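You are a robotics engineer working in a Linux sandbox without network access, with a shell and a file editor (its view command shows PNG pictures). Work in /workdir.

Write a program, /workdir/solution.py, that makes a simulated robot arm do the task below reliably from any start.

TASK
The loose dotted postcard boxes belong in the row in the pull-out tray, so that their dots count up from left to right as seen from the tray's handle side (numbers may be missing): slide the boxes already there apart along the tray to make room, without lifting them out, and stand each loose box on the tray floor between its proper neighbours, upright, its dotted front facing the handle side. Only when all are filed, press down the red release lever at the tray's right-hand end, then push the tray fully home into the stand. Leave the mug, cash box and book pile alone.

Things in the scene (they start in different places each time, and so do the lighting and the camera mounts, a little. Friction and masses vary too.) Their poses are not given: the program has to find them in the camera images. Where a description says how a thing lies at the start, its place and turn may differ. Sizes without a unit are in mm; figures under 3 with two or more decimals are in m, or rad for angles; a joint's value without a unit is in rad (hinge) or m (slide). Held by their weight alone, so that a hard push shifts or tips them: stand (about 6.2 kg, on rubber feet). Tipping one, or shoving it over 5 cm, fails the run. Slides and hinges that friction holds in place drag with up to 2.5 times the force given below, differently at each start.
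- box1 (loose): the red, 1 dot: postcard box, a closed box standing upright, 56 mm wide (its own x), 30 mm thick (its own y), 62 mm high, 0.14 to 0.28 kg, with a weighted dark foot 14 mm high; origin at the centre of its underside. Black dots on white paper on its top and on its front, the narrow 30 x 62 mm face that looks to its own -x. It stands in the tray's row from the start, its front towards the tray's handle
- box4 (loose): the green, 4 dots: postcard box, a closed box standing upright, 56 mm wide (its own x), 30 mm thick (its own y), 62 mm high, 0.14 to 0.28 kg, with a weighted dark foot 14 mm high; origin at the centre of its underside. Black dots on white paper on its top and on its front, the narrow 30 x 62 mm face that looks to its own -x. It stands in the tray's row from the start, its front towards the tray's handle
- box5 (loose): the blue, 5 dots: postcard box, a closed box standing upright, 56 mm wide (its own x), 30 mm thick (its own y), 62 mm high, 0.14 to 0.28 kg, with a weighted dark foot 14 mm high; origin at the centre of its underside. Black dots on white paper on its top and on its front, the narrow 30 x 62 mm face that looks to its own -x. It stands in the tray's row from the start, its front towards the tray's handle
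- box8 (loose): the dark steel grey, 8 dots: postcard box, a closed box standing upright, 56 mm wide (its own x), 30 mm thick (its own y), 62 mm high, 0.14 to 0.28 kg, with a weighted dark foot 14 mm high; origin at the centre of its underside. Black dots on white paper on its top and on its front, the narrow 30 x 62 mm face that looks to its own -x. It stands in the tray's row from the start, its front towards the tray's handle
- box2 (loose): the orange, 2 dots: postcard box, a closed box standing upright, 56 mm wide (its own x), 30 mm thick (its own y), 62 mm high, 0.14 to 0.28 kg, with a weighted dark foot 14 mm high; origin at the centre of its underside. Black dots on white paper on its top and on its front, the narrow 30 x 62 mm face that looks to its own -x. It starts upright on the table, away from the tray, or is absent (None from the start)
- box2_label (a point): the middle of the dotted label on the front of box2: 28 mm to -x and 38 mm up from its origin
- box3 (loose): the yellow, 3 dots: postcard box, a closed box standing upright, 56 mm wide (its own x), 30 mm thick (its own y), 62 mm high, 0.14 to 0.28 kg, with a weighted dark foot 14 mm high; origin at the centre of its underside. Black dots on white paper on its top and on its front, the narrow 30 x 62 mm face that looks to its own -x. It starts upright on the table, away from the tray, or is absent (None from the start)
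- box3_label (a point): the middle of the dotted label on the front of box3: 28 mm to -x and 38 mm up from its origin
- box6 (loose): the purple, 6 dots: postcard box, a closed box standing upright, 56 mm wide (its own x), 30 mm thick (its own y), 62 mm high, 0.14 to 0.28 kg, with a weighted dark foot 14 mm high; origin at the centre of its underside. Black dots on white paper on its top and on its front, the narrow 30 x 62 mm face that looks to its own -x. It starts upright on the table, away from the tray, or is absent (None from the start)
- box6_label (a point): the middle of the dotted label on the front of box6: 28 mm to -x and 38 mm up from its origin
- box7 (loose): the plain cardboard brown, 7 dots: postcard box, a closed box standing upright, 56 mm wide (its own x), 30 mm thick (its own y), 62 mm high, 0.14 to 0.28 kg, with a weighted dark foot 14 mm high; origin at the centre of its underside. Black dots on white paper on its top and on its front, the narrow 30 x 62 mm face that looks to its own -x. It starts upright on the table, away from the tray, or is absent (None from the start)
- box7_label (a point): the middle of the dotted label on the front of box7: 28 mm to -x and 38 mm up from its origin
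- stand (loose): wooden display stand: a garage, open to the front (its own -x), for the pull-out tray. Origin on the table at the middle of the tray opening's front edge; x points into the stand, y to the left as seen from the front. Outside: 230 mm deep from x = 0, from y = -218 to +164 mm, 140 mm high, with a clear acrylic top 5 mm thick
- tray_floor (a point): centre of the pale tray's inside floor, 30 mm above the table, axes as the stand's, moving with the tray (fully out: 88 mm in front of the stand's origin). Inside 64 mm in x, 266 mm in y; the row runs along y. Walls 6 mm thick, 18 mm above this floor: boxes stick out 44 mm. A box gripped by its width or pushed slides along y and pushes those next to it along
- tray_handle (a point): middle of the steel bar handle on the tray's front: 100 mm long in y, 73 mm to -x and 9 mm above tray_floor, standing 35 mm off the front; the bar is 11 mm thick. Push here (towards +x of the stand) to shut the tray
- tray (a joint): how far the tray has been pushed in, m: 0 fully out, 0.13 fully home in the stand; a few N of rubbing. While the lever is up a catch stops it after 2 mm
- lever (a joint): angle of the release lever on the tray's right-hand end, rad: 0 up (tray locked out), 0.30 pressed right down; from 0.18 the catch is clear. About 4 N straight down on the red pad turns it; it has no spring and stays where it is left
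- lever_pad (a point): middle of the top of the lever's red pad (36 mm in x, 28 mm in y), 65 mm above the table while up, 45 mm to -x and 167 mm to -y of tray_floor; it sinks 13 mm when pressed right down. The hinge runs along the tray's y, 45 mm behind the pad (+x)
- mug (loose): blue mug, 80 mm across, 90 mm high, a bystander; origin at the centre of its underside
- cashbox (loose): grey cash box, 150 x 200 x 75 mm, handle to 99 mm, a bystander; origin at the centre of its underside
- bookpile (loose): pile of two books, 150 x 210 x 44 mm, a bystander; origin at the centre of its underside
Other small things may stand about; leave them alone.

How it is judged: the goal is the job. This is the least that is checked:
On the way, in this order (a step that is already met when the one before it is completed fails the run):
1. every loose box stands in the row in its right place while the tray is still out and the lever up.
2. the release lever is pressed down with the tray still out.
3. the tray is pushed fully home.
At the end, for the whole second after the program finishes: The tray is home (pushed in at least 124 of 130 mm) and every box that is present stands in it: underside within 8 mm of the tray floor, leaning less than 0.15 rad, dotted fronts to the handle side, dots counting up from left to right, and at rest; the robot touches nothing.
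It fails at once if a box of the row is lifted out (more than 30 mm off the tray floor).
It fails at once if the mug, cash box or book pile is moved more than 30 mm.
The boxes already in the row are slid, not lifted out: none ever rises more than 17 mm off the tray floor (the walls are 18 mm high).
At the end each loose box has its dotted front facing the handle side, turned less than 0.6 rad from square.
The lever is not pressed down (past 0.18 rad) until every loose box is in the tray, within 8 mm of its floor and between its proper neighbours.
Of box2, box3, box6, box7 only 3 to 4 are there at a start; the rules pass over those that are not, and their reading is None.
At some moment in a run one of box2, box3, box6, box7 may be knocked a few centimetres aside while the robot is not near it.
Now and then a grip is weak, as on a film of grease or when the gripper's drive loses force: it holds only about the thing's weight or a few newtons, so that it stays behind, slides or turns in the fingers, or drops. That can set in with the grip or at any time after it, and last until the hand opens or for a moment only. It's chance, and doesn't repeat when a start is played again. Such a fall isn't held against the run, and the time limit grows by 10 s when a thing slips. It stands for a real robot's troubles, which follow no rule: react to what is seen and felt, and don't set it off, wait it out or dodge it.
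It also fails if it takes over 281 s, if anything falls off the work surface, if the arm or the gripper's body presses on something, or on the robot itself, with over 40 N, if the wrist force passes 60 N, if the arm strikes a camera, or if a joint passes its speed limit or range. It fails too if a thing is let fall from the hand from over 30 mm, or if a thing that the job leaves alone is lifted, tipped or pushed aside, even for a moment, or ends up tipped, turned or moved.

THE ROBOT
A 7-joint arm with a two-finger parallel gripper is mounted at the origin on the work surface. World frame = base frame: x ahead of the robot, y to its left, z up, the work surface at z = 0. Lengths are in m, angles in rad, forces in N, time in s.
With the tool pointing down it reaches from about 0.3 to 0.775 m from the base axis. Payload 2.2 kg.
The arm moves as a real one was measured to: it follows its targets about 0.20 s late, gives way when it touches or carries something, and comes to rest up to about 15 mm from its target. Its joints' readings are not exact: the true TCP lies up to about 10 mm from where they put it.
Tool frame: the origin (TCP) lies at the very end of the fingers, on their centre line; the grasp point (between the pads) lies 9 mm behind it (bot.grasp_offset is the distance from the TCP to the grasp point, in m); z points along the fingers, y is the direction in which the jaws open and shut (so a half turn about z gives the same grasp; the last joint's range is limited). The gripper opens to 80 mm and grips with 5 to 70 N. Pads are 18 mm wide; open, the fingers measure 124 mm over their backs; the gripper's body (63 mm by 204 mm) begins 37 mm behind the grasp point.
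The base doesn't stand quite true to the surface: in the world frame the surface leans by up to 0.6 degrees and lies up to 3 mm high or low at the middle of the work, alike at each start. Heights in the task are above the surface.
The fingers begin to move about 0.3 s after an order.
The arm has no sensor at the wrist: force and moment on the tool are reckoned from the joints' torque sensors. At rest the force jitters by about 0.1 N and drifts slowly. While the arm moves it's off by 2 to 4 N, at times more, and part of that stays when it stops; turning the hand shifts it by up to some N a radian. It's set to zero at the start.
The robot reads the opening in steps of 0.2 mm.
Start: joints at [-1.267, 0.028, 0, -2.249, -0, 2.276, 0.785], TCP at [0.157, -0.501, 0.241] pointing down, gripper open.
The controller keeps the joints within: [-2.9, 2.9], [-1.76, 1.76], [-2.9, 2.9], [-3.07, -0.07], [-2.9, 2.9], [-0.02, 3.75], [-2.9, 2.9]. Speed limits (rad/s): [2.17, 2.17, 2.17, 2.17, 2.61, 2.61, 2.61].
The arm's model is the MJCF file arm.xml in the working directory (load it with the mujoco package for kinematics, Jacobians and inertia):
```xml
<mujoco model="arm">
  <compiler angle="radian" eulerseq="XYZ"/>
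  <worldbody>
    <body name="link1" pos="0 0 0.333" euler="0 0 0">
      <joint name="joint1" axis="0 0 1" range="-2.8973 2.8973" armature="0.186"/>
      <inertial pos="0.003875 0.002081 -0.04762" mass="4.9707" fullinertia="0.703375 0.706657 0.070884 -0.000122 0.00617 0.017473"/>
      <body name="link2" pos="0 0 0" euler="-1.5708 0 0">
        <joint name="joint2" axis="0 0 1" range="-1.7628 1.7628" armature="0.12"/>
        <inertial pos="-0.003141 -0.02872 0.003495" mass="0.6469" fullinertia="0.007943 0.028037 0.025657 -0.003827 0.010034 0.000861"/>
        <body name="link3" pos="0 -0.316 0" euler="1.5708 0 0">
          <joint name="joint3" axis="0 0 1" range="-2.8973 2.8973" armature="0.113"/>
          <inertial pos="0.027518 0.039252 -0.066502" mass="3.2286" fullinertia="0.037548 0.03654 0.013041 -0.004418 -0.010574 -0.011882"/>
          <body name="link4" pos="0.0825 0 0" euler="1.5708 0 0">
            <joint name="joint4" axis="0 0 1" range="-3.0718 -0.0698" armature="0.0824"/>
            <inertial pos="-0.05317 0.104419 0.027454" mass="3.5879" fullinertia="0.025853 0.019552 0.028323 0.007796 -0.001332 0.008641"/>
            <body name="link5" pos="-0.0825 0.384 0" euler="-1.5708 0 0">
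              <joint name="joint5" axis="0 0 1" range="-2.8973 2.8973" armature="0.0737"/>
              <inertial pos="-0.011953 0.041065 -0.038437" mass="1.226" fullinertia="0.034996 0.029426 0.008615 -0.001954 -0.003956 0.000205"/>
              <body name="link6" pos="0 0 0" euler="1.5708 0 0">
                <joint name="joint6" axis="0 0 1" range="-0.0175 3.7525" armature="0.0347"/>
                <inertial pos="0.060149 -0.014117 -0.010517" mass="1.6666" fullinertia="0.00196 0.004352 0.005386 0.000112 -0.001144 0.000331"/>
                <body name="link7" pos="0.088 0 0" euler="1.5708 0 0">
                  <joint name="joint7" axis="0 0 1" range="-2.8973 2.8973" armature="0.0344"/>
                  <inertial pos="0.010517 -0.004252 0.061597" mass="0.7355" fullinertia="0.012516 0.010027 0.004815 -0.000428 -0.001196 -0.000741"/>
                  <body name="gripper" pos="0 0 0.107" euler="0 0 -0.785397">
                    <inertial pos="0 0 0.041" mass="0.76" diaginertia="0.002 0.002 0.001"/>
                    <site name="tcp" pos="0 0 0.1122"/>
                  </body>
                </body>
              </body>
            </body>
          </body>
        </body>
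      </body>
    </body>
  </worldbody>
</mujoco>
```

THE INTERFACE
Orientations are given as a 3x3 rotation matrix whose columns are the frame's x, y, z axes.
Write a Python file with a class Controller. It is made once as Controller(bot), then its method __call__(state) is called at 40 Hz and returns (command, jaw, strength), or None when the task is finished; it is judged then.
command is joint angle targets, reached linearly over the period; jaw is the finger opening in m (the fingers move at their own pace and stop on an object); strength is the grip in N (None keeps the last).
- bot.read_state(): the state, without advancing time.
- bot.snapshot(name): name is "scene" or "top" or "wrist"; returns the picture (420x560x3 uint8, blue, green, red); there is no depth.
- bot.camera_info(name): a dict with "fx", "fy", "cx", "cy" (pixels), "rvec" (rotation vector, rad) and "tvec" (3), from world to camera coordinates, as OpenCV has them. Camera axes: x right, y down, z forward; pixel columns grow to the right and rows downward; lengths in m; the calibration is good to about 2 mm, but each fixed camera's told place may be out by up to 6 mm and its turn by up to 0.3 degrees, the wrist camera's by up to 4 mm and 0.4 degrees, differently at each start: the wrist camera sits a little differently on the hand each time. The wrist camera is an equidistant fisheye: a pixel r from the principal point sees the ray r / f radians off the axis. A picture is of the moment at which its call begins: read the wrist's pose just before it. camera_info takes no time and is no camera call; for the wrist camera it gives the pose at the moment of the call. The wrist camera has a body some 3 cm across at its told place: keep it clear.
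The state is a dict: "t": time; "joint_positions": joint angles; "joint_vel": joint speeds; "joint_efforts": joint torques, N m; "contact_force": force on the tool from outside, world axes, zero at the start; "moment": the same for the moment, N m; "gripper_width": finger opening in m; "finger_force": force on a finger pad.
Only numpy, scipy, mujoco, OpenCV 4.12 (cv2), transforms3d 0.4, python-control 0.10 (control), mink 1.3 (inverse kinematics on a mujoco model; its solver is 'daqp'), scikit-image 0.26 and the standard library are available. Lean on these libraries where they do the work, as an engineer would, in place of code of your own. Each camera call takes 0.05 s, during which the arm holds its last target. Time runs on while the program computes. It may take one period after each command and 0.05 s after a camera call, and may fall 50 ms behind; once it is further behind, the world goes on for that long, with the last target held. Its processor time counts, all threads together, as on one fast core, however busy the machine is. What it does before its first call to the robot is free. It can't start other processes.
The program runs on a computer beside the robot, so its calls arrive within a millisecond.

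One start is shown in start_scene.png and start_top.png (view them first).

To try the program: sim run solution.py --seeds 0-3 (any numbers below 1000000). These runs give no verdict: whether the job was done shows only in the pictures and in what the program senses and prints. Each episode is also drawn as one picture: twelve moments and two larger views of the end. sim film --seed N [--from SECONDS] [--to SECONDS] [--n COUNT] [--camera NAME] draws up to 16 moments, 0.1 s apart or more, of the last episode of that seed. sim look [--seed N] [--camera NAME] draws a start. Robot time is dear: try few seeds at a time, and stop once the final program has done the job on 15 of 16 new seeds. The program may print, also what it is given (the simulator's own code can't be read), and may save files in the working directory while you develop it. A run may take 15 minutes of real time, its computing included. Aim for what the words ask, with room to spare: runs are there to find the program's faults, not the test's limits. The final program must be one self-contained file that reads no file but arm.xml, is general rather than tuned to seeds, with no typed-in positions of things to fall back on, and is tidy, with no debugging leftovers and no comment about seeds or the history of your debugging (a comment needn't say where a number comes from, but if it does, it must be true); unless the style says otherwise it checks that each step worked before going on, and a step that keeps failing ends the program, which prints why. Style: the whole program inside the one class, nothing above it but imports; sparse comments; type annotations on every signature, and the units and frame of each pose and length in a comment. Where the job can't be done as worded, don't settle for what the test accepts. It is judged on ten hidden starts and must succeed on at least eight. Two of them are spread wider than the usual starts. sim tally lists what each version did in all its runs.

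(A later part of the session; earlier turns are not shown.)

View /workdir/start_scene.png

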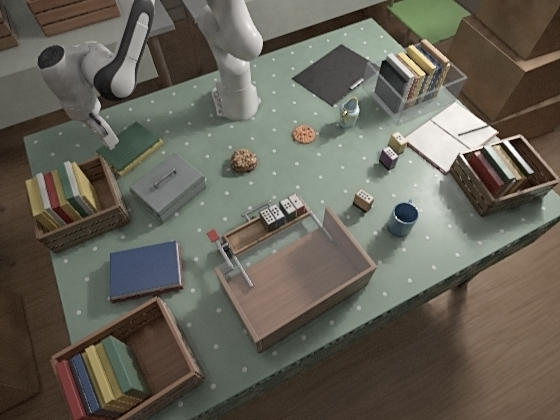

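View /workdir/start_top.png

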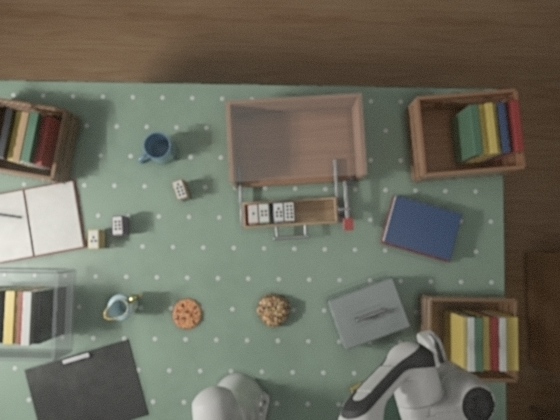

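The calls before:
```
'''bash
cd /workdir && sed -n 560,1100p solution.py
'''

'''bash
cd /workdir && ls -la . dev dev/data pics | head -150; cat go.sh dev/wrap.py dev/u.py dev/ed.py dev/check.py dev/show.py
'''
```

```text
                lying = self.pose(middle, (0, 0, heading + quarter)) @ self.pose(turn=(quarter, 0, 0))
                found = self.raised_along(lying, -self.BOX[2] / 2)
        return found

    def fallen(self, number: int) -> bool:
        return bool(self.boxes[number][2, 2] < 0.3)

    def orient(self, number: int, box: np.ndarray, white: np.ndarray, camera: np.ndarray) -> np.ndarray:
        """Settles which end is the front where the top label looks the same both ways round."""
        if number % 2 and number > 1:
            self.facing.add(number)
            return box
        options = [box, box @ self.pose(turn=(0, 0, np.pi))]
        keep = np.all(np.abs(self.grid) < (0.0195, 0.0105), axis=1)
        along, across = self.grid[keep].T
        face = np.c_[np.full(len(along), -self.BOX[0] / 2), across, 0.038 - 0.96 * along]  # front label, m, box frame
        for option in options:
            seen = np.linalg.inv(camera) @ option
            if seen[:3, 0] @ seen[:3, 3] < self.BOX[0] / 2 + 0.15 * np.linalg.norm(seen[:3, 3]):
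                continue
            for dy, dz in itertools.product((0, -0.002, 0.002), (0, -0.003, 0.003)):
                values = self.sample(white, self.project(self.apply(seen, face + (0, dy, dz))))
                if self.likeness(values, self.patterns[:, keep])[number - 1] > 0.7:
                    self.facing.add(number)
                    return option
        forward = self.boxes[number][:3, 0] if number in self.boxes else box[:3, 3]
        return options[int(box[:3, 0] @ forward < 0)]

    def look(self) -> Generator[None, None, dict[int, np.ndarray]]:
        yield from self.settle(0.002, 0.5)
        self.view = self.snap()
        seen = self.detect(self.view)
        self.boxes.update(seen)
        yield
        return seen

    def fit_tray(self, free: Sequence[int], shifts: Sequence[float], needed: float) -> bool:
        """Refines the tray's pose in the last view on where its front rim and handle border the cloth.

        Starts from each pair of shifts (m, tray x and y); the needed share of the edges must agree.
        """
        front, (bar, _, z) = -self.INSIDE[0] - self.WALL, self.HANDLE
        edges = [self.edge((front, -0.13, self.RIM), (front, 0.13, self.RIM), (-1, 0, 0), 50)]  # m, tray frame
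        for side in (-1, 1):
            x = bar + 0.0055 * side
            edges.append(self.edge((x, -0.035, z), (x, 0.035, z), (side, 0, 0), 12))
            for y in np.array([-0.043, 0.043]) + 0.0035 * side:
                edges.append(self.edge((-0.046, y, z), (-0.064, y, z), (0, side, 0), 8))
        camera, warmth = self.view.hand @ self.mount, np.minimum(self.redness(self.view.image), 0.04)
        fits = [self.fit(warmth, np.linalg.inv(camera) @ self.tray @ self.pose((dx, dy, 0)), np.vstack(edges), free,
                         (10, 4, 2), 0.008) for dx, dy in itertools.product(shifts, repeat=2)]
        tray, agree = max(fits, key=operator.itemgetter(1))
        if agree > needed:
            self.tray = camera @ tray
        return agree > needed

    def doubt(self, points: np.ndarray, table: float) -> float:
        """Share of points (m, world frame) that are low over the table (z, m) and not known to be empty space."""
        free = np.zeros(len(points), bool)
        for camera, bare in self.bare_table:
            free |= self.sample(bare, self.project(self.apply(np.linalg.inv(camera), points))) > 0.5
        return float(np.mean(~free & (points[:, 2] < table + 0.092)))

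    @staticmethod
    def cloth(image: np.ndarray) -> np.ndarray:
        """Mask of the green of the tablecloth."""
        blue, green, red = cv2.split(cv2.blur(image.astype(np.float32), (3, 3)))
        return green > 1.06 * np.maximum(blue, red) + 1

    def red_pads(self, view: View) -> list[np.ndarray]:
        """Centres (m, tray frame) of red patches of the lever pad's size, taken to be at its height."""
        camera = self.in_tray(view.hand @ self.mount)
        contours, _ = cv2.findContours((self.redness(view.image) > 0.27).astype(np.uint8), cv2.RETR_EXTERNAL,
                                       cv2.CHAIN_APPROX_SIMPLE)
        pads = []
        for contour in contours:
            rays = self.rays(contour[:, 0].astype(float)) @ camera[:3, :3].T
            flat = (camera[:3, 3] + rays * (self.PAD[2] - camera[2, 3]) / rays[:, 2:])[:, :2].astype(np.float32)
            if 0.0006 < cv2.contourArea(flat) < 0.0016:
                pads.append(np.array(cv2.minAreaRect(flat)[0]))
        return pads

    # ---- The job

    def sweep(self, radius: float, bearings: Sequence[float]) -> Generator[None, None, list[View]]:
        """Pictures from high up, the TCP at a radius (m) and bearings (rad) from the base."""
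        views = []
        for bearing in bearings:
            yield from self.travel(self.pose(turn=(0, 0, bearing)) @ self.down((radius, 0, 0.30), 0, 0.3))
            yield from self.settle(0.003, 0.3)
            views.append(self.snap())
        return views

    def note_new_boxes(self, views: Sequence[View]) -> None:
        """Takes each box not known so far from the picture that shows it nearest."""
        nearest = dict.fromkeys(self.boxes, 0.0)
        for view in views:
            for n, box in self.detect(view).items():
                distance = np.linalg.norm(box[:3, 3] - view.hand[:3, 3])
                if box[2, 2] > 0.9 and distance < nearest.get(n, np.inf):
                    nearest[n], self.boxes[n] = distance, box

    def survey(self) -> Generator:
        """Sweeps the camera over the arm's reach and finds the boxes and the tray."""
        views = yield from self.sweep(0.50, (-0.45, 0.0, 0.45, 0.85))
        self.calibrate(views)
        self.note_new_boxes(views)
        for enough, radius, bearings in ((8, 0.60, (0.7, 0.35, -0.1)), (7, 0.42, (-0.3, 0.25, 0.7))):
            if len(self.boxes) < enough:
                more = yield from self.sweep(radius, bearings)
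                self.note_new_boxes(more)
                views += more
        for view in views:
            bare = cv2.morphologyEx(self.cloth(view.image).astype(np.float32), cv2.MORPH_CLOSE, np.ones((15, 15)))
            self.bare_table.append((view.hand @ self.mount, bare))
        tops = [self.top(n)[:3, 3] for n in self.ROW if n in self.boxes]
        if len(tops) < 2:
            raise self.Failure("the row of boxes was not found")
        left = tops[0] - tops[-1]
        self.tray = self.pose(np.mean(tops, axis=0) - (0, 0, self.BOX[2]), (0, 0, np.arctan2(-left[0], left[1])))
        pads = [pad for view in views for pad in self.red_pads(view)
                if abs(pad[0] - self.PAD[0]) < 0.035 and -0.3 < pad[1] < -0.06]
        if not pads:
            raise self.Failure("the lever was not found")
        self.tray = self.tray @ self.pose((0, np.median(pads, axis=0)[1] - self.PAD[1], 0))
        yield from self.inspect()
        loose = [n for n in self.LOOSE if n in self.boxes]
        self.say(f"loose boxes: {loose}")
        if len(loose) < 3:
            raise self.Failure("fewer than three loose boxes were found")

    def inspect(self) -> Generator:
        """Looks down on the whole tray and measures it and its boxes afresh."""
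        expected = {n for n in self.boxes if self.stands_in_tray(n)} | set(self.ROW)
        for y in (0.04, 0.02, 0.065, -0.02):  # m, tray frame
            yield from self.travel(self.tray @ self.down((-0.005, y, 0.20), np.pi / 2, self.LEAN))
            seen = yield from self.look()
            tops = [self.top(n)[2, 3] for n in self.ROW if n in seen]
            if len(tops) < 3:
                continue
            self.tray = self.at_height(self.tray, np.median(tops) - self.BOX[2])
            if not self.fit_tray((0, 1, 5), (-0.008, 0, 0.008), 0.4):
                continue
            self.layout.update({n: self.in_tray(self.top(n))[1, 3] for n in seen})
            expected -= set(seen)
            if not expected:
                return
        if expected & set(self.ROW):
            raise self.Failure("the tray and its row could not be made out")
        for n in expected:
            yield from self.find(n)
            self.layout[n] = self.in_tray(self.top(n))[1, 3]

    def top(self, number: int) -> np.ndarray:
        """World pose of the middle of a box's top."""
        return self.raised_along(self.boxes[number], self.BOX[2])

    def stands_in_tray(self, number: int) -> bool:
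        top = self.in_tray(self.top(number))
        inside = np.all(np.abs(top[:3, 3] - (0, 0, self.BOX[2])) < (0.010, 0.128, 0.009))
        return bool(inside and top[2, 2] > np.cos(0.14) and abs(self.yaw(top)) < 0.45)

    def filed(self) -> list[int]:
        """The boxes that stand in the tray between their proper neighbours, in order."""
        row = list(self.ROW)
        for n in self.LOOSE:
            if n in self.layout and self.stands_in_tray(n):
                if all((self.layout[m] > self.layout[n]) == (m < n) for m in row):
                    row.append(n)
        return sorted(row)

    def plan_grip(self, number: int) -> Grip:
        """The plainest way to take a box by its width that leaves room around the hand."""
        top, depth, rolls = self.top(number), self.DEPTH, (0, -0.2, 0.2)
        leans, skews = (0, 0.14, 0.27, 0.36), (0, -0.15, 0.15, -0.3, 0.3)
        table = min(self.boxes[number][2, 3], self.tray[2, 3] + self.TABLE + 0.004)  # m, world z
        if self.fallen(number):
            depth, leans, skews, rolls = 0.026, (0,), (0,), -np.sign(top[2, 1]) * np.array([0.9, 1.1, np.pi / 2])
        elif top[2, 2] > np.cos(0.1):
            top = self.levelled(top)
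        options = [(2 * lean + 2.5 * abs(skew) + 5 * abs(roll) + 20 * (0.078 - opening), lean, skew, roll, opening)
                   for lean, skew, roll, opening in itertools.product(leans, skews, rolls, (0.078, 0.068))
                   if opening > self.BOX[0] + 0.009 + 0.03 * (lean + abs(skew))]
        best = self.Grip(top, 0.0, -np.inf)
        for _, lean, skew, roll, opening in sorted(options):
            hand = top @ self.pose((0.004 * lean, 0, -depth), (roll, 0, 0))
            hand = hand @ self.down((0, 0, 0), np.pi / 2 + skew, lean)
            if abs(self.wrist_turn(hand)) > 2.7:
                hand = hand @ self.pose(turn=(0, 0, np.pi))
            hand = hand @ self.pose((-0.002, 0, 0))  # keeps the label in the camera's view
            reach = self.STRETCH - 0.008 - max(self.stretch(hand), self.stretch(self.at_height(hand, self.TRAVEL)))
            room = min(0.006, reach, *(self.clearance(self.raised(hand, up), opening, number) for up in (0, 0.015)))
            room -= 0.05 * self.doubt(self.apply(hand, self.hull), table)
            if room > best.room + 0.001:
                best = self.Grip(hand, opening, room)
            if room > 0.005:
                break
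        return best

    def grip(self, number: int, strength: float) -> Generator[None, None, bool]:
        """Closes the fingers on a box, after a close look at where it stands now."""
        for _ in range(0 if self.fallen(number) else 3):
            hand, self.jaw, _ = self.plan_grip(number)
            hover = self.raised(hand, 0.05 if hand[2, 3] > 0.06 else 0.065)
            if np.linalg.norm(hover[:2, 3] - self.goal[:2, 3]) > 0.03:
                yield from self.travel(self.at_height(hover, max(self.TRAVEL, hover[2, 3])))
            yield from self.move(hover)
            before = self.boxes[number]
            if number not in (yield from self.look()):
                return False
            change = np.linalg.inv(before) @ self.boxes[number]
            if np.linalg.norm(change[:2, 3]) < 0.015 and abs(self.yaw(change)) < 0.25:
                break
        hand, self.jaw, _ = self.plan_grip(number)
        if self.fallen(number):
            yield from self.travel(self.at_height(hand, self.TRAVEL))
        arrived = yield from self.move(self.raised(hand, 0.03), 0.12, limit=12)
        yield from self.settle(0.002, 0.5)
        if not (arrived and (yield from self.move(hand, 0.06, limit=9))):
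            self.say(f"the hand met something on its way to box {number}")
            return False
        yield from self.settle()
        self.strength = strength
        yield from self.set_jaw(0.04)
        self.held = np.linalg.inv(self.hand) @ self.boxes[number]
        return not self.empty()

    def empty(self) -> bool:
        return self.state["gripper_width"] < self.BOX[0] - 0.005

    def touching(self) -> bool:
        return self.state["finger_force"] > 0.3

    def holding(self) -> bool:
        return not self.empty() and self.raised_along(self.held, self.BOX[2])[2, 3] < 0.002

    def track_held(self, view: View, number: int) -> np.ndarray | None:
        """Pose of the gripped box in the tool frame, followed from the last known one, if it can be."""
        before = np.linalg.inv(self.mount) @ self.held
        box, agree = self.fit_label(self.whiteness(view.image), number, before, (10, 4, 1.5))
        return self.mount @ box if agree > 0.55 else None

    def measure_held(self, number: int) -> Generator[None, None, bool]:
        """Measures how the box sits in the fingers; False if it cannot be seen there."""
        self.boxes[number] = self.hand @ self.held
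        seen = yield from self.look()
        held = np.linalg.inv(self.view.hand) @ seen[number] if number in seen else self.track_held(self.view, number)
        if held is None or self.empty():
            return False
        self.held, self.boxes[number] = held, self.view.hand @ held
        return self.holding()

    def slip_watch(self, number: int) -> Callable[[], bool]:
        """A test, to be called each period, of whether the gripped box has shifted in the fingers."""
        ticks = itertools.count(1)

        def slipped() -> bool:
            if self.empty() or next(ticks) % 5:
                return self.empty()
            held = self.track_held(self.snap(), number)
            if held is None:
                return True
            change = np.linalg.inv(self.raised_along(self.held, self.BOX[2])) @ self.raised_along(held, self.BOX[2])
            return abs(change[1, 3]) > 0.003 or abs(change[1, 2]) > 0.15

        return slipped

    def release(self) -> Generator:
        self.load = 0.0
        yield from self.set_jaw(0.078)
        yield from self.move(self.raised(self.goal, 0.04), 0.12)

    def slide(self, number: int, way: float) -> Generator:
        """Slides a box of the row, and those in its path, by way (m) along the tray's y."""
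        self.say(f"sliding box {number} by {1000 * way:+.0f} mm")
        gone = 0.0
        if (yield from self.grip(number, 30)) and (yield from self.measure_held(number)):
            gone = yield from self.push(np.sign(way) * self.tray[:3, 1], abs(way), 0.06, 12, self.slip_watch(number))
        if gone < abs(way) - 0.005:
            self.say(f"box {number} slipped or stuck after {1000 * gone:.0f} mm")
        yield from self.release()
        yield from self.inspect()

    def neighbours(self, number: int) -> tuple[int, int]:
        row = self.filed()
        return max(n for n in row if n < number), min(n for n in row if n > number)

    def gap(self, number: int) -> float:
        """Free length (m) between a box's proper neighbours."""
        left, right = self.neighbours(number)
        return self.layout[left] - self.layout[right] - self.BOX[1] - self.overhang(left) - self.overhang(right)

    def overhang(self, number: int) -> float:
        """How much further (m) a box reaches along the row for standing askew."""
        return abs(self.in_tray(self.boxes[number])[1, 0]) * self.BOX[0] / 2

    def make_room(self, number: int) -> Generator:
        """Packs the boxes on either side of a gap towards the tray's ends until all that belong in it will fit."""
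        for _ in range(5):
            row, (left, right) = self.filed(), self.neighbours(number)
            spare = self.gap(number) - self.BOX[1] * sum(left < n < right for n in self.boxes)
            end = self.INSIDE[1] - self.BOX[1] / 2 - 0.002
            to_left = end - self.BOX[1] * row.index(left) - self.layout[left]
            to_right = end - self.BOX[1] * row[::-1].index(right) + self.layout[right]
            if spare > 0.015 or max(to_left, to_right) < 0.004:
                break
            mover, way = (left, to_left) if to_left > to_right else (right, -to_right)
            yield from self.slide(mover, way)
        if self.gap(number) < self.BOX[1] + 0.007:
            raise self.Failure(f"no room could be made for box {number}")

    def plan_entry(self, number: int) -> tuple[np.ndarray, float]:
        """Tool pose that has the held box on the tray floor in its gap, and the hand's clearance there (m).

        The box leans forward on its front bottom edge, just enough for the hand to clear the stand.
        """
        left, _ = self.neighbours(number)
        _, y, z = self.in_tray(self.top(left))[:3, 3] - self.BOX
        y -= self.overhang(left) + min(0.011, (self.gap(number) - self.BOX[1]) / 2)
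        for lean in np.linspace(0, 0.24, 13):
            edge = (0.004 + 0.004 * lean - self.INSIDE[0], y, z)
            box = self.tray @ self.pose(edge, (0, -lean, 0)) @ self.pose((self.BOX[0] / 2, 0, 0))
            hand = box @ np.linalg.inv(self.held)
            room = self.clearance(hand, self.BOX[0], number)
            if room > 0.007:
                break
        return hand, room

    def carry(self, target: np.ndarray) -> Generator:
        """Carries the held box to a tool pose round the front of the tray, so that it never passes over the row."""
        (x0, y0, _), (x1, y1, z) = self.in_tray(self.goal)[:3, 3], self.in_tray(target)[:3, 3]
        first, last = ((min(x, -0.05) if abs(y) > 0.2 else self.LANE, y, z) for x, y in ((x0, y0), (x1, y1)))
        lane = np.array([first, (self.LANE - 0.04, np.clip((y0 + y1) / 2, -0.2, 0.2), z), last])
        lane = self.apply(self.tray, lane)
        lane[:, :2] *= np.maximum(1, 0.39 / np.linalg.norm(lane[:, :2], axis=1, keepdims=True))
        via = lane if min(y0, y1) < 0.2 and abs(y0 - y1) > 0.04 else ()
        yield from self.move(target, 0.2, via, stop=self.empty)

    def lift(self) -> Generator:
        self.load = 2.0
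        height = max(self.TRAVEL, self.goal[2, 3])
        yield from self.move(self.at_height(self.goal, height), 0.15, limit=35)

    def insert(self, number: int) -> Generator[None, None, bool]:
        """Lifts the gripped box and stands it in its gap; False if it is not there in the end."""
        yield from self.lift()
        if not (yield from self.measure_held(number)):
            return False
        hand, room = self.plan_entry(number)
        if room < 0.003 or self.raised_along(self.held, self.BOX[2])[2, 3] > -0.007:
            return False
        hover = self.raised(hand, self.BOX[2] + 0.012)
        yield from self.carry(self.levelled(hover @ self.held) @ np.linalg.inv(self.held))
        yield from self.move(hover, stop=self.empty)
        if not (yield from self.measure_held(number)):
            return False
        self.fit_tray((0,), (0,), 0.22)
        hand, room = self.plan_entry(number)
        if room < 0.003:
            return False
        yield from self.move(self.raised(hand, self.BOX[2] + 0.006), 0.1)
        yield from self.settle()
        yield from self.move(self.raised(hand, -0.001), 0.06, limit=10, stop=self.empty)
        if not (yield from self.measure_held(number)):
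            return False
        left, right = self.neighbours(number)
        box, beside = self.in_tray(self.boxes[number]), self.in_tray(self.top(left))[:3, 3] - self.BOX
        if box[2, 3] - abs(box[2, 0]) * self.BOX[0] / 2 - beside[2] > 0.0045:
            return False
        if any(number < n < right for n in self.boxes):
            yield from self.push(self.tray[:3, 1], beside[1] - box[1, 3] - 0.001, 0.03, 10)
        return True

    def put_down(self, number: int, tilt: float = 0.0) -> Generator:
        """Sets the held box on a clear part of the table, tilted (rad) about its x axis."""
        self.say(f"setting box {number} down to take it afresh")
        roll = -0.9 * np.sign(tilt) if abs(tilt) > 1 else -tilt
        # The grip that will follow, box frame.
        regrip = self.pose((0, 0, self.BOX[2] - self.DEPTH), (roll, 0, 0)) @ self.down((0, 0, 0), np.pi / 2)
        table, options = self.tray[2, 3] + self.TABLE, []
        for x, y in itertools.product(np.linspace(self.LANE, 0.01, 4), np.linspace(0.12, 0.47, 8)):  # m, tray frame
            box = self.tray @ self.pose((x, y, self.TABLE + abs(np.sin(tilt)) * self.BOX[1] / 2), (tilt, 0, 0))
            hand = box @ np.linalg.inv(self.held)
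            tools = hand, box @ regrip
            room = min(self.clearance(tool, 0.08, number) for tool in tools)
            around = box[:3, 3] + np.mgrid[-0.06:0.06:7j, -0.04:0.04:5j, 0.01:0.03:2j].reshape(3, -1).T
            doubt = self.doubt(around, table) + 3 * sum(self.doubt(self.apply(t, self.hull), table) for t in tools)
            apart = min(np.linalg.norm(other[:2, 3] - box[:2, 3]) for n, other in self.boxes.items() if n != number)
            detour = np.linalg.norm(box[:2, 3] - self.hand[:2, 3])
            if 0.40 < np.linalg.norm(box[:2, 3]) < 0.72:
                options.append((4 * min(room, 0.012) + min(apart, 0.09) - 0.03 * doubt - 0.02 * detour, hand))
        hand = max(options, key=operator.itemgetter(0))[1]
        yield from self.lift()
        if not self.empty():
            yield from self.carry(self.at_height(hand, self.TRAVEL))
        if not self.empty():
            yield from self.move(self.raised(hand, 0.02), 0.1, limit=9, stop=self.empty)
            yield from self.settle(0.002, 0.3)
            yield from self.push(np.array([0, 0, -1.0]), 0.024, 0.025, 8, self.empty)
        self.boxes[number] = self.hand @ self.held

    def find(self, number: int) -> Generator:
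        """Looks for a box, standing or fallen, round where it was last known to be, then everywhere."""
        self.say(f"looking for box {number}")
        x, y = self.boxes[number][:2, 3]
        near = [(np.hypot(x, y), np.arctan2(y, x) + aside) for aside in (0, -0.25, 0.25)]
        for radius, bearing in near + list(itertools.product((0.65, 0.45), (-0.4, 0.0, 0.4, 0.8))):
            for _ in range(2):
                above = self.down((max(radius - 0.03, 0.38), 0.018, 0.22), 0, 0.2)
                yield from self.travel(self.pose(turn=(0, 0, bearing)) @ above)
                if number in (yield from self.look()):
                    return
                box = self.detect_fallen(self.view, number)
                if box is None:
                    break
                x, y = self.raised_along(box, self.BOX[2] / 2)[:2, 3]
                if np.linalg.norm((self.view.hand @ self.mount)[:2, 3] - (x, y)) < 0.05:
                    self.boxes[number] = box
                    return
                radius, bearing = np.hypot(x, y) - 0.02, np.arctan2(y, x)
        raise self.Failure(f"box {number} is nowhere to be seen")

    def find_front(self, number: int) -> Generator:
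        """Looks at a box's two ends in turn until its front label has been seen."""
        for offset in (-0.08, 0.11, -0.11):  # m, box x
            if number in self.facing or self.fallen(number):
                return
            view = self.levelled(self.boxes[number]) @ self.down((offset, 0, 0), np.pi / 2)
            yield from self.travel(self.at_height(view, self.TRAVEL))
            if number not in (yield from self.look()):
                yield from self.find(number)

    def file(self, number: int) -> Generator:
        """One attempt at taking a box to its place or, if it has fallen over, at standing it up."""
        yield from self.find_front(number)
        if self.fallen(number):
            self.say(f"standing box {number} up")
            self.facing.discard(number)
            side = np.sign(self.boxes[number][2, 1])
            if (yield from self.grip(number, 60)):
                # Let go a little tilted, it rights itself; if it had to be taken square on, it is only moved clear.
                yield from self.put_down(number, side * (0.2 if self.held[2, 2] < -0.3 else np.pi / 2))
        elif number not in self.facing:
            self.say(f"the front of box {number} is hidden")
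            if (yield from self.grip(number, 50)):
                yield from self.put_down(number)
        else:
            self.say(f"filing box {number}")
            if (yield from self.grip(number, 50)) and not (yield from self.insert(number)):
                self.say(f"box {number} slipped or stuck")
                if self.holding():
                    yield from self.put_down(number)
        yield from self.release()
        if number not in (yield from self.look()):
            yield from self.find(number)
        if self.in_tray(self.boxes[number])[2, 3] > self.TABLE / 3:
            yield from self.inspect()

    def press_lever(self) -> Generator:
        self.say("pressing the lever")
        self.jaw = 0.0
        pad = self.PAD + (0, 0, self.in_tray(self.top(self.ROW[-1]))[2, 3] - self.BOX[2])  # m, tray frame
        above = self.tray @ self.down(pad + (-0.002, -0.002, 0.012), np.pi / 2)
        yield from self.travel(self.at_height(above, self.TRAVEL))
        # Pressed straight down, the tilting pad would nudge the tray inwards.
        slant = self.tray[:3, :3] @ (-np.sin(0.25), 0, -np.cos(0.25))
        for force in (22, 28):
            yield from self.move(above, 0.12, limit=35)
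            yield from self.settle()
            gone = yield from self.push(slant, 0.033, 0.02, force)
            sunk = pad[2] - self.in_tray(self.hand)[2, 3]
            self.say(f"the pad sank {1000 * sunk:.0f} mm")
            if sunk > 0.008 and gone < 0.032:
                return
        raise self.Failure("the lever would not go down")

    def shut_tray(self, stroke: float) -> Generator[None, None, float]:
        """Pushes the handle with the side of the shut fingers; takes and returns how far in (m) the tray is."""
        self.say("shutting the tray")
        start = self.apply(self.tray, self.HANDLE + (stroke - 0.034, 0, -0.010))  # TCP, m, world frame
        bearing = np.arctan2(start[1], start[0])
        # The camera faces away from the stand as far as the last joint allows.
        turn = min(np.pi + self.yaw(self.tray) - bearing, np.pi / 4 + 2.7)
        behind = self.pose(start, (0, 0, bearing)) @ self.down((0, 0, 0), turn, 0.16)
        yield from self.travel(self.at_height(behind, self.TRAVEL))
        if not (yield from self.move(behind, 0.1, limit=12)):
            raise self.Failure("the way down to the handle is blocked")
        yield from self.settle()
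        yield from self.push(self.tray[:3, 0], 0.035, 0.025, 8, self.touching)
        stroke += yield from self.push(self.tray[:3, 0], self.STROKE - stroke + 0.012, 0.05, 22)
        self.say(f"the tray is {1000 * stroke:.0f} mm in")
        yield from self.move(self.pose(-0.03 * self.tray[:3, 0]) @ self.goal, 0.1, limit=40)
        yield from self.move(self.at_height(self.goal, self.TRAVEL), limit=40)
        return stroke

    def run(self) -> Generator:
        yield from self.survey()
        tries = dict.fromkeys(self.ROW + self.LOOSE, 0)
        while True:
            askew = [n for n in self.ROW if not self.stands_in_tray(n)]
            waiting = sorted(set(self.boxes) - set(self.filed()))
            if not askew + waiting:
                break
            free = (n for n in waiting if self.plan_grip(n).room > 0.002)
            number = askew[0] if askew else next(free, waiting[0])
            tries[number] += 1
            if tries[number] > 6:
                raise self.Failure(f"box {number} could not be stood in its place")
            if askew:
                yield from self.slide(number, 0.0)
            else:
                yield from self.make_room(number)
                yield from self.file(number)
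        stroke = 0.0
        for _ in range(3):
            if stroke < 0.01:
                yield from self.press_lever()
            stroke = yield from self.shut_tray(stroke)
            if stroke > self.STROKE - 0.004:
                yield from self.settle()
                return
        raise self.Failure("the tray would not go home")
```

```text
.:
total 3420
drwxr-xr-x  6 agent agent    4096 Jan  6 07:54 .
drwxr-xr-x 23 root  root     4096 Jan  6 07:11 ..
drwxr-xr-x  3 agent agent    4096 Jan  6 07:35 .cache
drwxr-xr-x  3 agent agent    4096 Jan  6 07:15 .config
-rw-r--r--  1 agent agent    2541 Jan  1  1970 arm.xml
drwxr-xr-x  3 agent agent    4096 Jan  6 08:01 dev
-rw-r--r--  1 agent agent    2683 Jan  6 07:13 e1.py
-rw-r--r--  1 agent agent    2023 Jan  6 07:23 e2.py
-rwxr-xr-x  1 agent agent      98 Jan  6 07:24 go.sh
-rw-r--r--  1 agent agent   61097 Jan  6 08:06 logged.py
-rw-r--r--  1 agent agent 1197499 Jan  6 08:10 m.png
-rw-r--r--  1 agent agent  180507 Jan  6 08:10 m2.png
-rw-r--r--  1 agent agent 1284918 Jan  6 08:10 m3.png
drwxr-xr-x  2 agent agent    4096 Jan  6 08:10 pics
-rw-r--r--  1 agent agent   59675 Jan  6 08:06 solution.py
-rw-r--r--  1 agent agent  357347 Jan  1  1970 start_scene.png
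-rw-r--r--  1 agent agent  306854 Jan  1  1970 start_top.png

dev:
total 80
drwxr-xr-x 3 agent agent 4096 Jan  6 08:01 .
drwxr-xr-x 6 agent agent 4096 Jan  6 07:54 ..
-rw-r--r-- 1 agent agent 1964 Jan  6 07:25 ba.py
-rw-r--r-- 1 agent agent 1962 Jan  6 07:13 base.py
-rw-r--r-- 1 agent agent 1338 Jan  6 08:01 check.py
drwxr-xr-x 2 agent agent 4096 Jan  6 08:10 data
-rw-r--r-- 1 agent agent  286 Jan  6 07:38 ed.py
-rw-r--r-- 1 agent agent  229 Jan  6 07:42 ends.py
-rw-r--r-- 1 agent agent 1384 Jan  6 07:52 fault1.py
-rw-r--r-- 1 agent agent  693 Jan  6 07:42 forces.py
-rw-r--r-- 1 agent agent 1161 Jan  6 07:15 ident.py
-rw-r--r-- 1 agent agent 1967 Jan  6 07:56 mot.py
-rw-r--r-- 1 agent agent 1704 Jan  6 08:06 p.py
-rw-r--r-- 1 agent agent  784 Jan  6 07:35 plot.py
-rw-r--r-- 1 agent agent  872 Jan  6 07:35 show.py
-rw-r--r-- 1 agent agent 3387 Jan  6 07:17 trk.py
-rw-r--r-- 1 agent agent 1629 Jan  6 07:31 u.py
-rw-r--r-- 1 agent agent   94 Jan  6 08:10 v.py
-rw-r--r-- 1 agent agent  814 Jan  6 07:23 vis1.py
-rw-r--r-- 1 agent agent 1422 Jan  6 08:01 wrap.py

dev/data:
total 445068
drwxr-xr-x 2 agent agent     4096 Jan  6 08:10 .
drwxr-xr-x 3 agent agent     4096 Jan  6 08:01 ..
-rw-r--r-- 1 agent agent 19060242 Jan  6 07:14 e1_1799219642.879.pkl
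-rw-r--r-- 1 agent agent   707272 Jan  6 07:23 e2_1799220232.063.pkl
-rw-r--r-- 1 agent agent   707272 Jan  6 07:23 e2_1799220233.324.pkl
-rw-r--r-- 1 agent agent   707272 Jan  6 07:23 e2_1799220233.327.pkl
-rw-r--r-- 1 agent agent   707272 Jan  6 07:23 e2_1799220233.328.pkl
-rw-r--r-- 1 agent agent   707272 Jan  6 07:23 e2_1799220235.698.pkl
-rw-r--r-- 1 agent agent   707272 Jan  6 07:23 e2_1799220236.812.pkl
-rw-r--r-- 1 agent agent   707272 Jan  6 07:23 e2_1799220236.905.pkl
-rw-r--r-- 1 agent agent   707272 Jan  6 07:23 e2_1799220237.216.pkl
-rw-r--r-- 1 agent agent   707272 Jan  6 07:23 e2_1799220239.076.pkl
-rw-r--r-- 1 agent agent   707272 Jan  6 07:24 e2_1799220240.537.pkl
-rw-r--r-- 1 agent agent   707272 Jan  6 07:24 e2_1799220240.580.pkl
-rw-r--r-- 1 agent agent   707272 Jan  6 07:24 e2_1799220240.765.pkl
-rw-r--r-- 1 agent agent  3057772 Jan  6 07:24 r_1799220281.64.pkl
-rw-r--r-- 1 agent agent 10281554 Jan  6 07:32 r_1799220727.21.pkl
-rw-r--r-- 1 agent agent 34815213 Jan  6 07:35 r_1799220900.62.pkl
-rw-r--r-- 1 agent agent 17332085 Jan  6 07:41 r_1799221262.68.pkl
-rw-r--r-- 1 agent agent 19455002 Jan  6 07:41 r_1799221272.90.pkl
-rw-r--r-- 1 agent agent 18233315 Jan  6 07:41 r_1799221278.12.pkl
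-rw-r--r-- 1 agent agent 19515815 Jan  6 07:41 r_1799221308.23.pkl
-rw-r--r-- 1 agent agent 11130667 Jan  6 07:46 r_1799221559.84.pkl
-rw-r--r-- 1 agent agent 12769871 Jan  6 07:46 r_1799221575.29.pkl
-rw-r--r-- 1 agent agent 14072854 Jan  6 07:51 r_1799221871.63.pkl
-rw-r--r-- 1 agent agent 14464217 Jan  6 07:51 r_1799221896.01.pkl
-rw-r--r-- 1 agent agent 13659520 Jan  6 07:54 r_1799222042.56.pkl
-rw-r--r-- 1 agent agent 21786205 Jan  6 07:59 r_1799222382.60.pkl
-rw-r--r-- 1 agent agent 20825546 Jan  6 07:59 r_1799222390.14.pkl
-rw-r--r-- 1 agent agent 20565611 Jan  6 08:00 r_1799222425.77.pkl
-rw-r--r-- 1 agent agent 22341596 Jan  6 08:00 r_1799222428.26.pkl
-rw-r--r-- 1 agent agent 20399100 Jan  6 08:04 r_1799222661.25.pkl
-rw-r--r-- 1 agent agent 18909777 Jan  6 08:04 r_1799222679.38.pkl
-rw-r--r-- 1 agent agent 22165333 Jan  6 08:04 r_1799222690.50.pkl
-rw-r--r-- 1 agent agent 20945185 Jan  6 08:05 r_1799222726.37.pkl
-rw-r--r-- 1 agent agent  4218825 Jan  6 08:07 r_1799222832.13.pkl
-rw-r--r-- 1 agent agent 20273277 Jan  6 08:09 r_1799222972.14.pkl
-rw-r--r-- 1 agent agent 19593675 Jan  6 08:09 r_1799222992.37.pkl
-rw-r--r-- 1 agent agent 27321285 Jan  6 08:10 r_1799223034.98.pkl

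pics:
total 77968
drwxr-xr-x 2 agent agent    4096 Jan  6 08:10 .
drwxr-xr-x 6 agent agent    4096 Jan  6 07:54 ..
-rw-r--r-- 1 agent agent 1098672 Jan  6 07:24 film_13_0.png
-rw-r--r-- 1 agent agent 1095172 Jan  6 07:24 film_13_1.png
-rw-r--r-- 1 agent agent 1106726 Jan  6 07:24 film_13_10.png
-rw-r--r-- 1 agent agent 1104077 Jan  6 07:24 film_13_11.png
-rw-r--r-- 1 agent agent 1110061 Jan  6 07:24 film_13_2.png
-rw-r--r-- 1 agent agent 1119462 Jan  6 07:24 film_13_3.png
-rw-r--r-- 1 agent agent 1107958 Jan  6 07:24 film_13_4.png
-rw-r--r-- 1 agent agent 1108888 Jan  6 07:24 film_13_5.png
-rw-r--r-- 1 agent agent 1118450 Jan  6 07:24 film_13_6.png
-rw-r--r-- 1 agent agent 1111453 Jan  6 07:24 film_13_7.png
-rw-r--r-- 1 agent agent 1115251 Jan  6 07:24 film_13_8.png
-rw-r--r-- 1 agent agent 1104425 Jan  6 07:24 film_13_9.png
-rw-r--r-- 1 agent agent 1763527 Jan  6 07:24 film_14_3.png
-rw-r--r-- 1 agent agent 1946554 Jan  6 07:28 film_15_3.png
-rw-r--r-- 1 agent agent 1952691 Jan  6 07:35 film_17_0.png
-rw-r--r-- 1 agent agent 1762960 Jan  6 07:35 film_17_7.png
-rw-r--r-- 1 agent agent 1811098 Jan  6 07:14 film_1_3.png
-rw-r--r-- 1 agent agent 1922261 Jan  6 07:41 film_21_12.png
-rw-r--r-- 1 agent agent 1906807 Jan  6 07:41 film_21_18.png
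-rw-r--r-- 1 agent agent 1898861 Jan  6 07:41 film_21_21.png
-rw-r--r-- 1 agent agent 1898095 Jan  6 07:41 film_21_7.png
-rw-r--r-- 1 agent agent 1961480 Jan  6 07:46 film_23_0.png
-rw-r--r-- 1 agent agent 2034143 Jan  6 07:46 film_23_3.png
-rw-r--r-- 1 agent agent 1895301 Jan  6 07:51 film_25_0.png
-rw-r--r-- 1 agent agent 1984549 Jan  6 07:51 film_25_3.png
-rw-r--r-- 1 agent agent 1982918 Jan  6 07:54 film_26_3.png
-rw-r--r-- 1 agent agent 1977772 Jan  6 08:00 film_30_100.png
-rw-r--r-- 1 agent agent 1965247 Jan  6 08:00 film_30_101.png
-rw-r--r-- 1 agent agent 1975857 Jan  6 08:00 film_30_102.png
-rw-r--r-- 1 agent agent 1983282 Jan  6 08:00 film_30_103.png
-rw-r--r-- 1 agent agent 1922656 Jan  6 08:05 film_34_200.png
-rw-r--r-- 1 agent agent 1987093 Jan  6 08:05 film_34_201.png
-rw-r--r-- 1 agent agent 1967242 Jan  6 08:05 film_34_202.png
-rw-r--r-- 1 agent agent 1969890 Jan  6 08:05 film_34_203.png
-rw-r--r-- 1 agent agent 1907787 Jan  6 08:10 film_38_200.png
-rw-r--r-- 1 agent agent 1797274 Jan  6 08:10 film_38_300.png
-rw-r--r-- 1 agent agent 1934164 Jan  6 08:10 film_38_301.png
-rw-r--r-- 1 agent agent 2002426 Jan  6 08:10 film_38_302.png
-rw-r--r-- 1 agent agent  309549 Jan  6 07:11 look_1.png
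-rw-r--r-- 1 agent agent  311805 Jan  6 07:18 look_10.png
-rw-r--r-- 1 agent agent  314940 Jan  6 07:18 look_11.png
-rw-r--r-- 1 agent agent  314111 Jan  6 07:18 look_12.png
-rw-r--r-- 1 agent agent  308747 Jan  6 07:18 look_13.png
-rw-r--r-- 1 agent agent  310221 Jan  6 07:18 look_14.png
-rw-r--r-- 1 agent agent  310403 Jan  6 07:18 look_15.png
-rw-r--r-- 1 agent agent  308213 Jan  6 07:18 look_16.png
-rw-r--r-- 1 agent agent  310035 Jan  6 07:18 look_17.png
-rw-r--r-- 1 agent agent  306761 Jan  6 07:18 look_18.png
-rw-r--r-- 1 agent agent  310709 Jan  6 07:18 look_19.png
-rw-r--r-- 1 agent agent  312174 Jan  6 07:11 look_2.png
-rw-r--r-- 1 agent agent  307491 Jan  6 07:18 look_20.png
-rw-r--r-- 1 agent agent  318590 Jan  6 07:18 look_21.png
-rw-r--r-- 1 agent agent  306555 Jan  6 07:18 look_22.png
-rw-r--r-- 1 agent agent  309295 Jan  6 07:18 look_23.png
-rw-r--r-- 1 agent agent  307052 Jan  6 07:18 look_24.png
-rw-r--r-- 1 agent agent  310235 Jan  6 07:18 look_25.png
-rw-r--r-- 1 agent agent  311100 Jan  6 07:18 look_26.png
-rw-r--r-- 1 agent agent  309374 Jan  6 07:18 look_27.png
-rw-r--r-- 1 agent agent  312191 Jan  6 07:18 look_28.png
-rw-r--r-- 1 agent agent  309023 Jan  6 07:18 look_29.png
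-rw-r--r-- 1 agent agent  313661 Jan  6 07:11 look_3.png
#!/bin/bash
cd /workdir; cat solution.py dev/wrap.py $2 > logged.py; sim run logged.py --seeds $1


import pickle as _pk, time as _tm, traceback as _tb
_Base = Controller
class Controller(_Base):
    def __init__(s, bot):
        s.log=[]; s.pics=[]; s.said=[]
        super().__init__(bot); s.info=bot.camera_info('wrist'); s.st0=s.state; s.m0=s.mount.copy(); s.top0=bot.snapshot('top')
    def say(s,t):
        super().say(t); s.said.append((s.state['t'],t))
    def snap(s):
        t=s.state['t']; v=super().snap(); s.pics.append(dict(t=t,im=v.image,hand=v.hand,tray=s.tray.copy(),held=s.held.copy(),w=s.state['gripper_width'])); return v
    def detect(s,v):
        d=super().detect(v)
        for p in s.pics:
            if p['im'] is v.image: p['det']=d
        return d
    def __call__(s,st):
        try: r=super().__call__(st)
        except Exception: print(_tb.format_exc()); r=None
        s.log.append(dict(st,goal=s.goal.copy(),hand=s.hand.copy(),ref=s.planned[0].copy(),trim=s.trim.copy(),cmd=None if r is None else r[0],jaw=s.jaw))
        if r is None:
            name=f'dev/data/r_{_tm.time():.2f}.pkl'
            for p in s.pics: p['im']=cv2.imencode('.png',p['im'])[1] if 'det' in p else cv2.imencode('.jpg',p['im'])[1]
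            _pk.dump(dict(log=s.log,pics=s.pics,said=s.said,info=s.info,st0=s.st0,mount=s.mount,tray=s.tray,top0=s.top0,topinfo=s.bot.camera_info('top'),top1=s.bot.snapshot('top')),open(name,'wb')); print(name,'mount',np.round(1e3*(s.mount-s.m0)[:3,3],1))
        return r
import pickle,glob,cv2,numpy as np
np.set_printoptions(precision=4,suppress=True,linewidth=170)
def load(pat,i=-1): return pickle.load(open(sorted(glob.glob('dev/data/'+pat))[i],'rb'))
def proj(p,X):
    ci=p['ci'];R=cv2.Rodrigues(ci['rvec'])[0]; c=X@R.T+ci['tvec']
    r=np.hypot(c[...,0],c[...,1])+1e-12
    k=np.arctan2(r,c[...,2])/r if p['name']=='wrist' else 1/c[...,2]
    return np.stack([ci['fx']*c[...,0]*k+ci['cx'],ci['fy']*c[...,1]*k+ci['cy']],-1)
def rect(p,x0,x1,y0,y1,z,res):
    xs=np.arange(x1,x0,-res);ys=np.arange(y1,y0,-res)
    X=np.stack(np.broadcast_arrays(xs[:,None],ys[None],z),-1); uv=proj(p,X).astype('f4')
    return cv2.remap(p['im'],uv[...,0],uv[...,1],cv2.INTER_CUBIC)
import sys; sys.path.insert(0,'/workdir')
from scipy.spatial.transform import Rotation as Ro
def run(key=-1):
    from solution import Controller as C
    f=sorted(glob.glob('dev/data/r_*'))[key] if isinstance(key,int) else glob.glob(f'dev/data/r_*{key}*')[0]
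    D=pickle.load(open(f,'rb'))
    for p in D['pics']:
        if p['im'].ndim<3: p['im']=cv2.imdecode(p['im'],1)
    class Bot:
        def read_state(s): return D['st0']
        def camera_info(s,n): return D['info']
    c=C(Bot()); c.mount=D['mount']; c.tray=D['tray']
    return c,D,[c.View(p['im'],p['hand']) for p in D['pics']]
def sheet(ims,cols=3,name='m.png',scale=1):
    ims=list(ims)+[ims[0]*0]*(-len(ims)%cols)
    im=np.vstack([np.hstack(ims[i:i+cols]) for i in range(0,len(ims),cols)])
    cv2.imwrite(name,cv2.resize(im,None,fx=scale,fy=scale,interpolation=cv2.INTER_AREA))
def eul(T): return np.r_[T[:3,3]*1e3,Ro.from_matrix(T[:3,:3]).as_euler('xyz')]
s=open('/workdir/solution.py').read()
def rep(a,b):
    global s
    assert s.count(a)==1,(s.count(a),a)
    s=s.replace(a,b)
def between(a,b,new):
    global s
    i=s.index(a);j=s.index(b,i) if b else len(s)
    s=s[:i]+new+s[j:]
def save(): open('/workdir/solution.py','w').write(s)
from u import *
out=[]
for k in sys.argv[1:]:
    c,D,V=run(k);a,b=D['top0'],D['top1']
    d=cv2.absdiff(cv2.GaussianBlur(a,(0,0),.8),cv2.GaussianBlur(b,(0,0),.8))
    row=[cv2.resize(x[60:370,40:500],None,fx=1.25,fy=1.25) for x in (a,b,cv2.multiply(d,(4,4,4,0)))];cv2.putText(row[0],k,(5,20),0,.7,(0,255,255),2);out+=row
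    L=D['log'];t0=[t for t,x in D['said'] if x.startswith('shutting')]
    msg=''
    if t0:
        M=[l for l in L if l['t']>t0[0]+1.5];x=np.array([c.in_tray(l['hand'])[0,3] for l in M]);f=np.array([l['finger_force'] for l in M]);i=np.argmax(f>0.3)
        msg=f'stroke from contact {1e3*(x.max()-x[i-1]):.1f}'
    z=[(c.in_tray(b)[2,3],np.arccos(min(1,b[2,2]))) for p in D['pics'] if p['t']>9 and p['w']<.065 for n,b in p.get('det',{}).items() if n in (1,4,5,8)]
    if 'topinfo' in D:
        def pad(im,x,z):
            X=np.stack(np.broadcast_arrays(x+np.arange(-.04,.04,.0005)[:,None],-.167+np.arange(-.03,.03,.0005)[None],z),-1)
            uv=proj(dict(ci=D['topinfo'],name='top'),c.apply(c.tray,X)).astype('f4');r=cv2.remap(im,uv[...,0],uv[...,1],1).astype(float)
            r=(r[...,2]-r[...,1]);w=np.clip(r-.6*r.max(),0,.2*r.max());return (w*X[...,0]).sum()/w.sum()
        msg+=f' | pad moved {1e3*(pad(b,.085,.022)-pad(a,-.045,.035)):.1f}'
    print(k,msg,'row max z, tilt',np.max(z,0))
sheet(out,3)
from u import *
key,t0,t1=sys.argv[1],float(sys.argv[2]),float(sys.argv[3])
c,D,V=run(key)
ims=[]
for p in D['pics']:
    if t0<=p['t']<=t1 and ('det' in p or len(sys.argv)>4):
        c.tray=p['tray'];print(f"t={p['t']:.1f} w={p['w']:.4f} hand",np.round(eul(c.in_tray(p['hand']))[:3],1),'tray',np.round(eul(p['tray'])[[0,1,2,5]],3))
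        for n,b in sorted(p.get('det',{}).items()):
            e=eul(c.in_tray(c.raised_along(b,.062)));print('      ',n,np.round(e[:3],1),np.round(e[3:],2), np.round(eul(c.pose(turn=(np.pi,0,0))@np.linalg.inv(p['hand'])@c.raised_along(b,.062)),2) if p['w']<0.066 and np.linalg.norm(c.raised_along(b,.062)[:3,3]-p['hand'][:3,3])<.025 else '')
        im=p['im'].copy();cv2.putText(im,f"{p['t']:.1f}",(5,25),0,.8,(0,255,255),2);ims.append(im)
if len(ims)>20: ims=[ims[int(i)] for i in np.linspace(0,len(ims)-1,20)]
sheet(ims,4,scale=.75)
```

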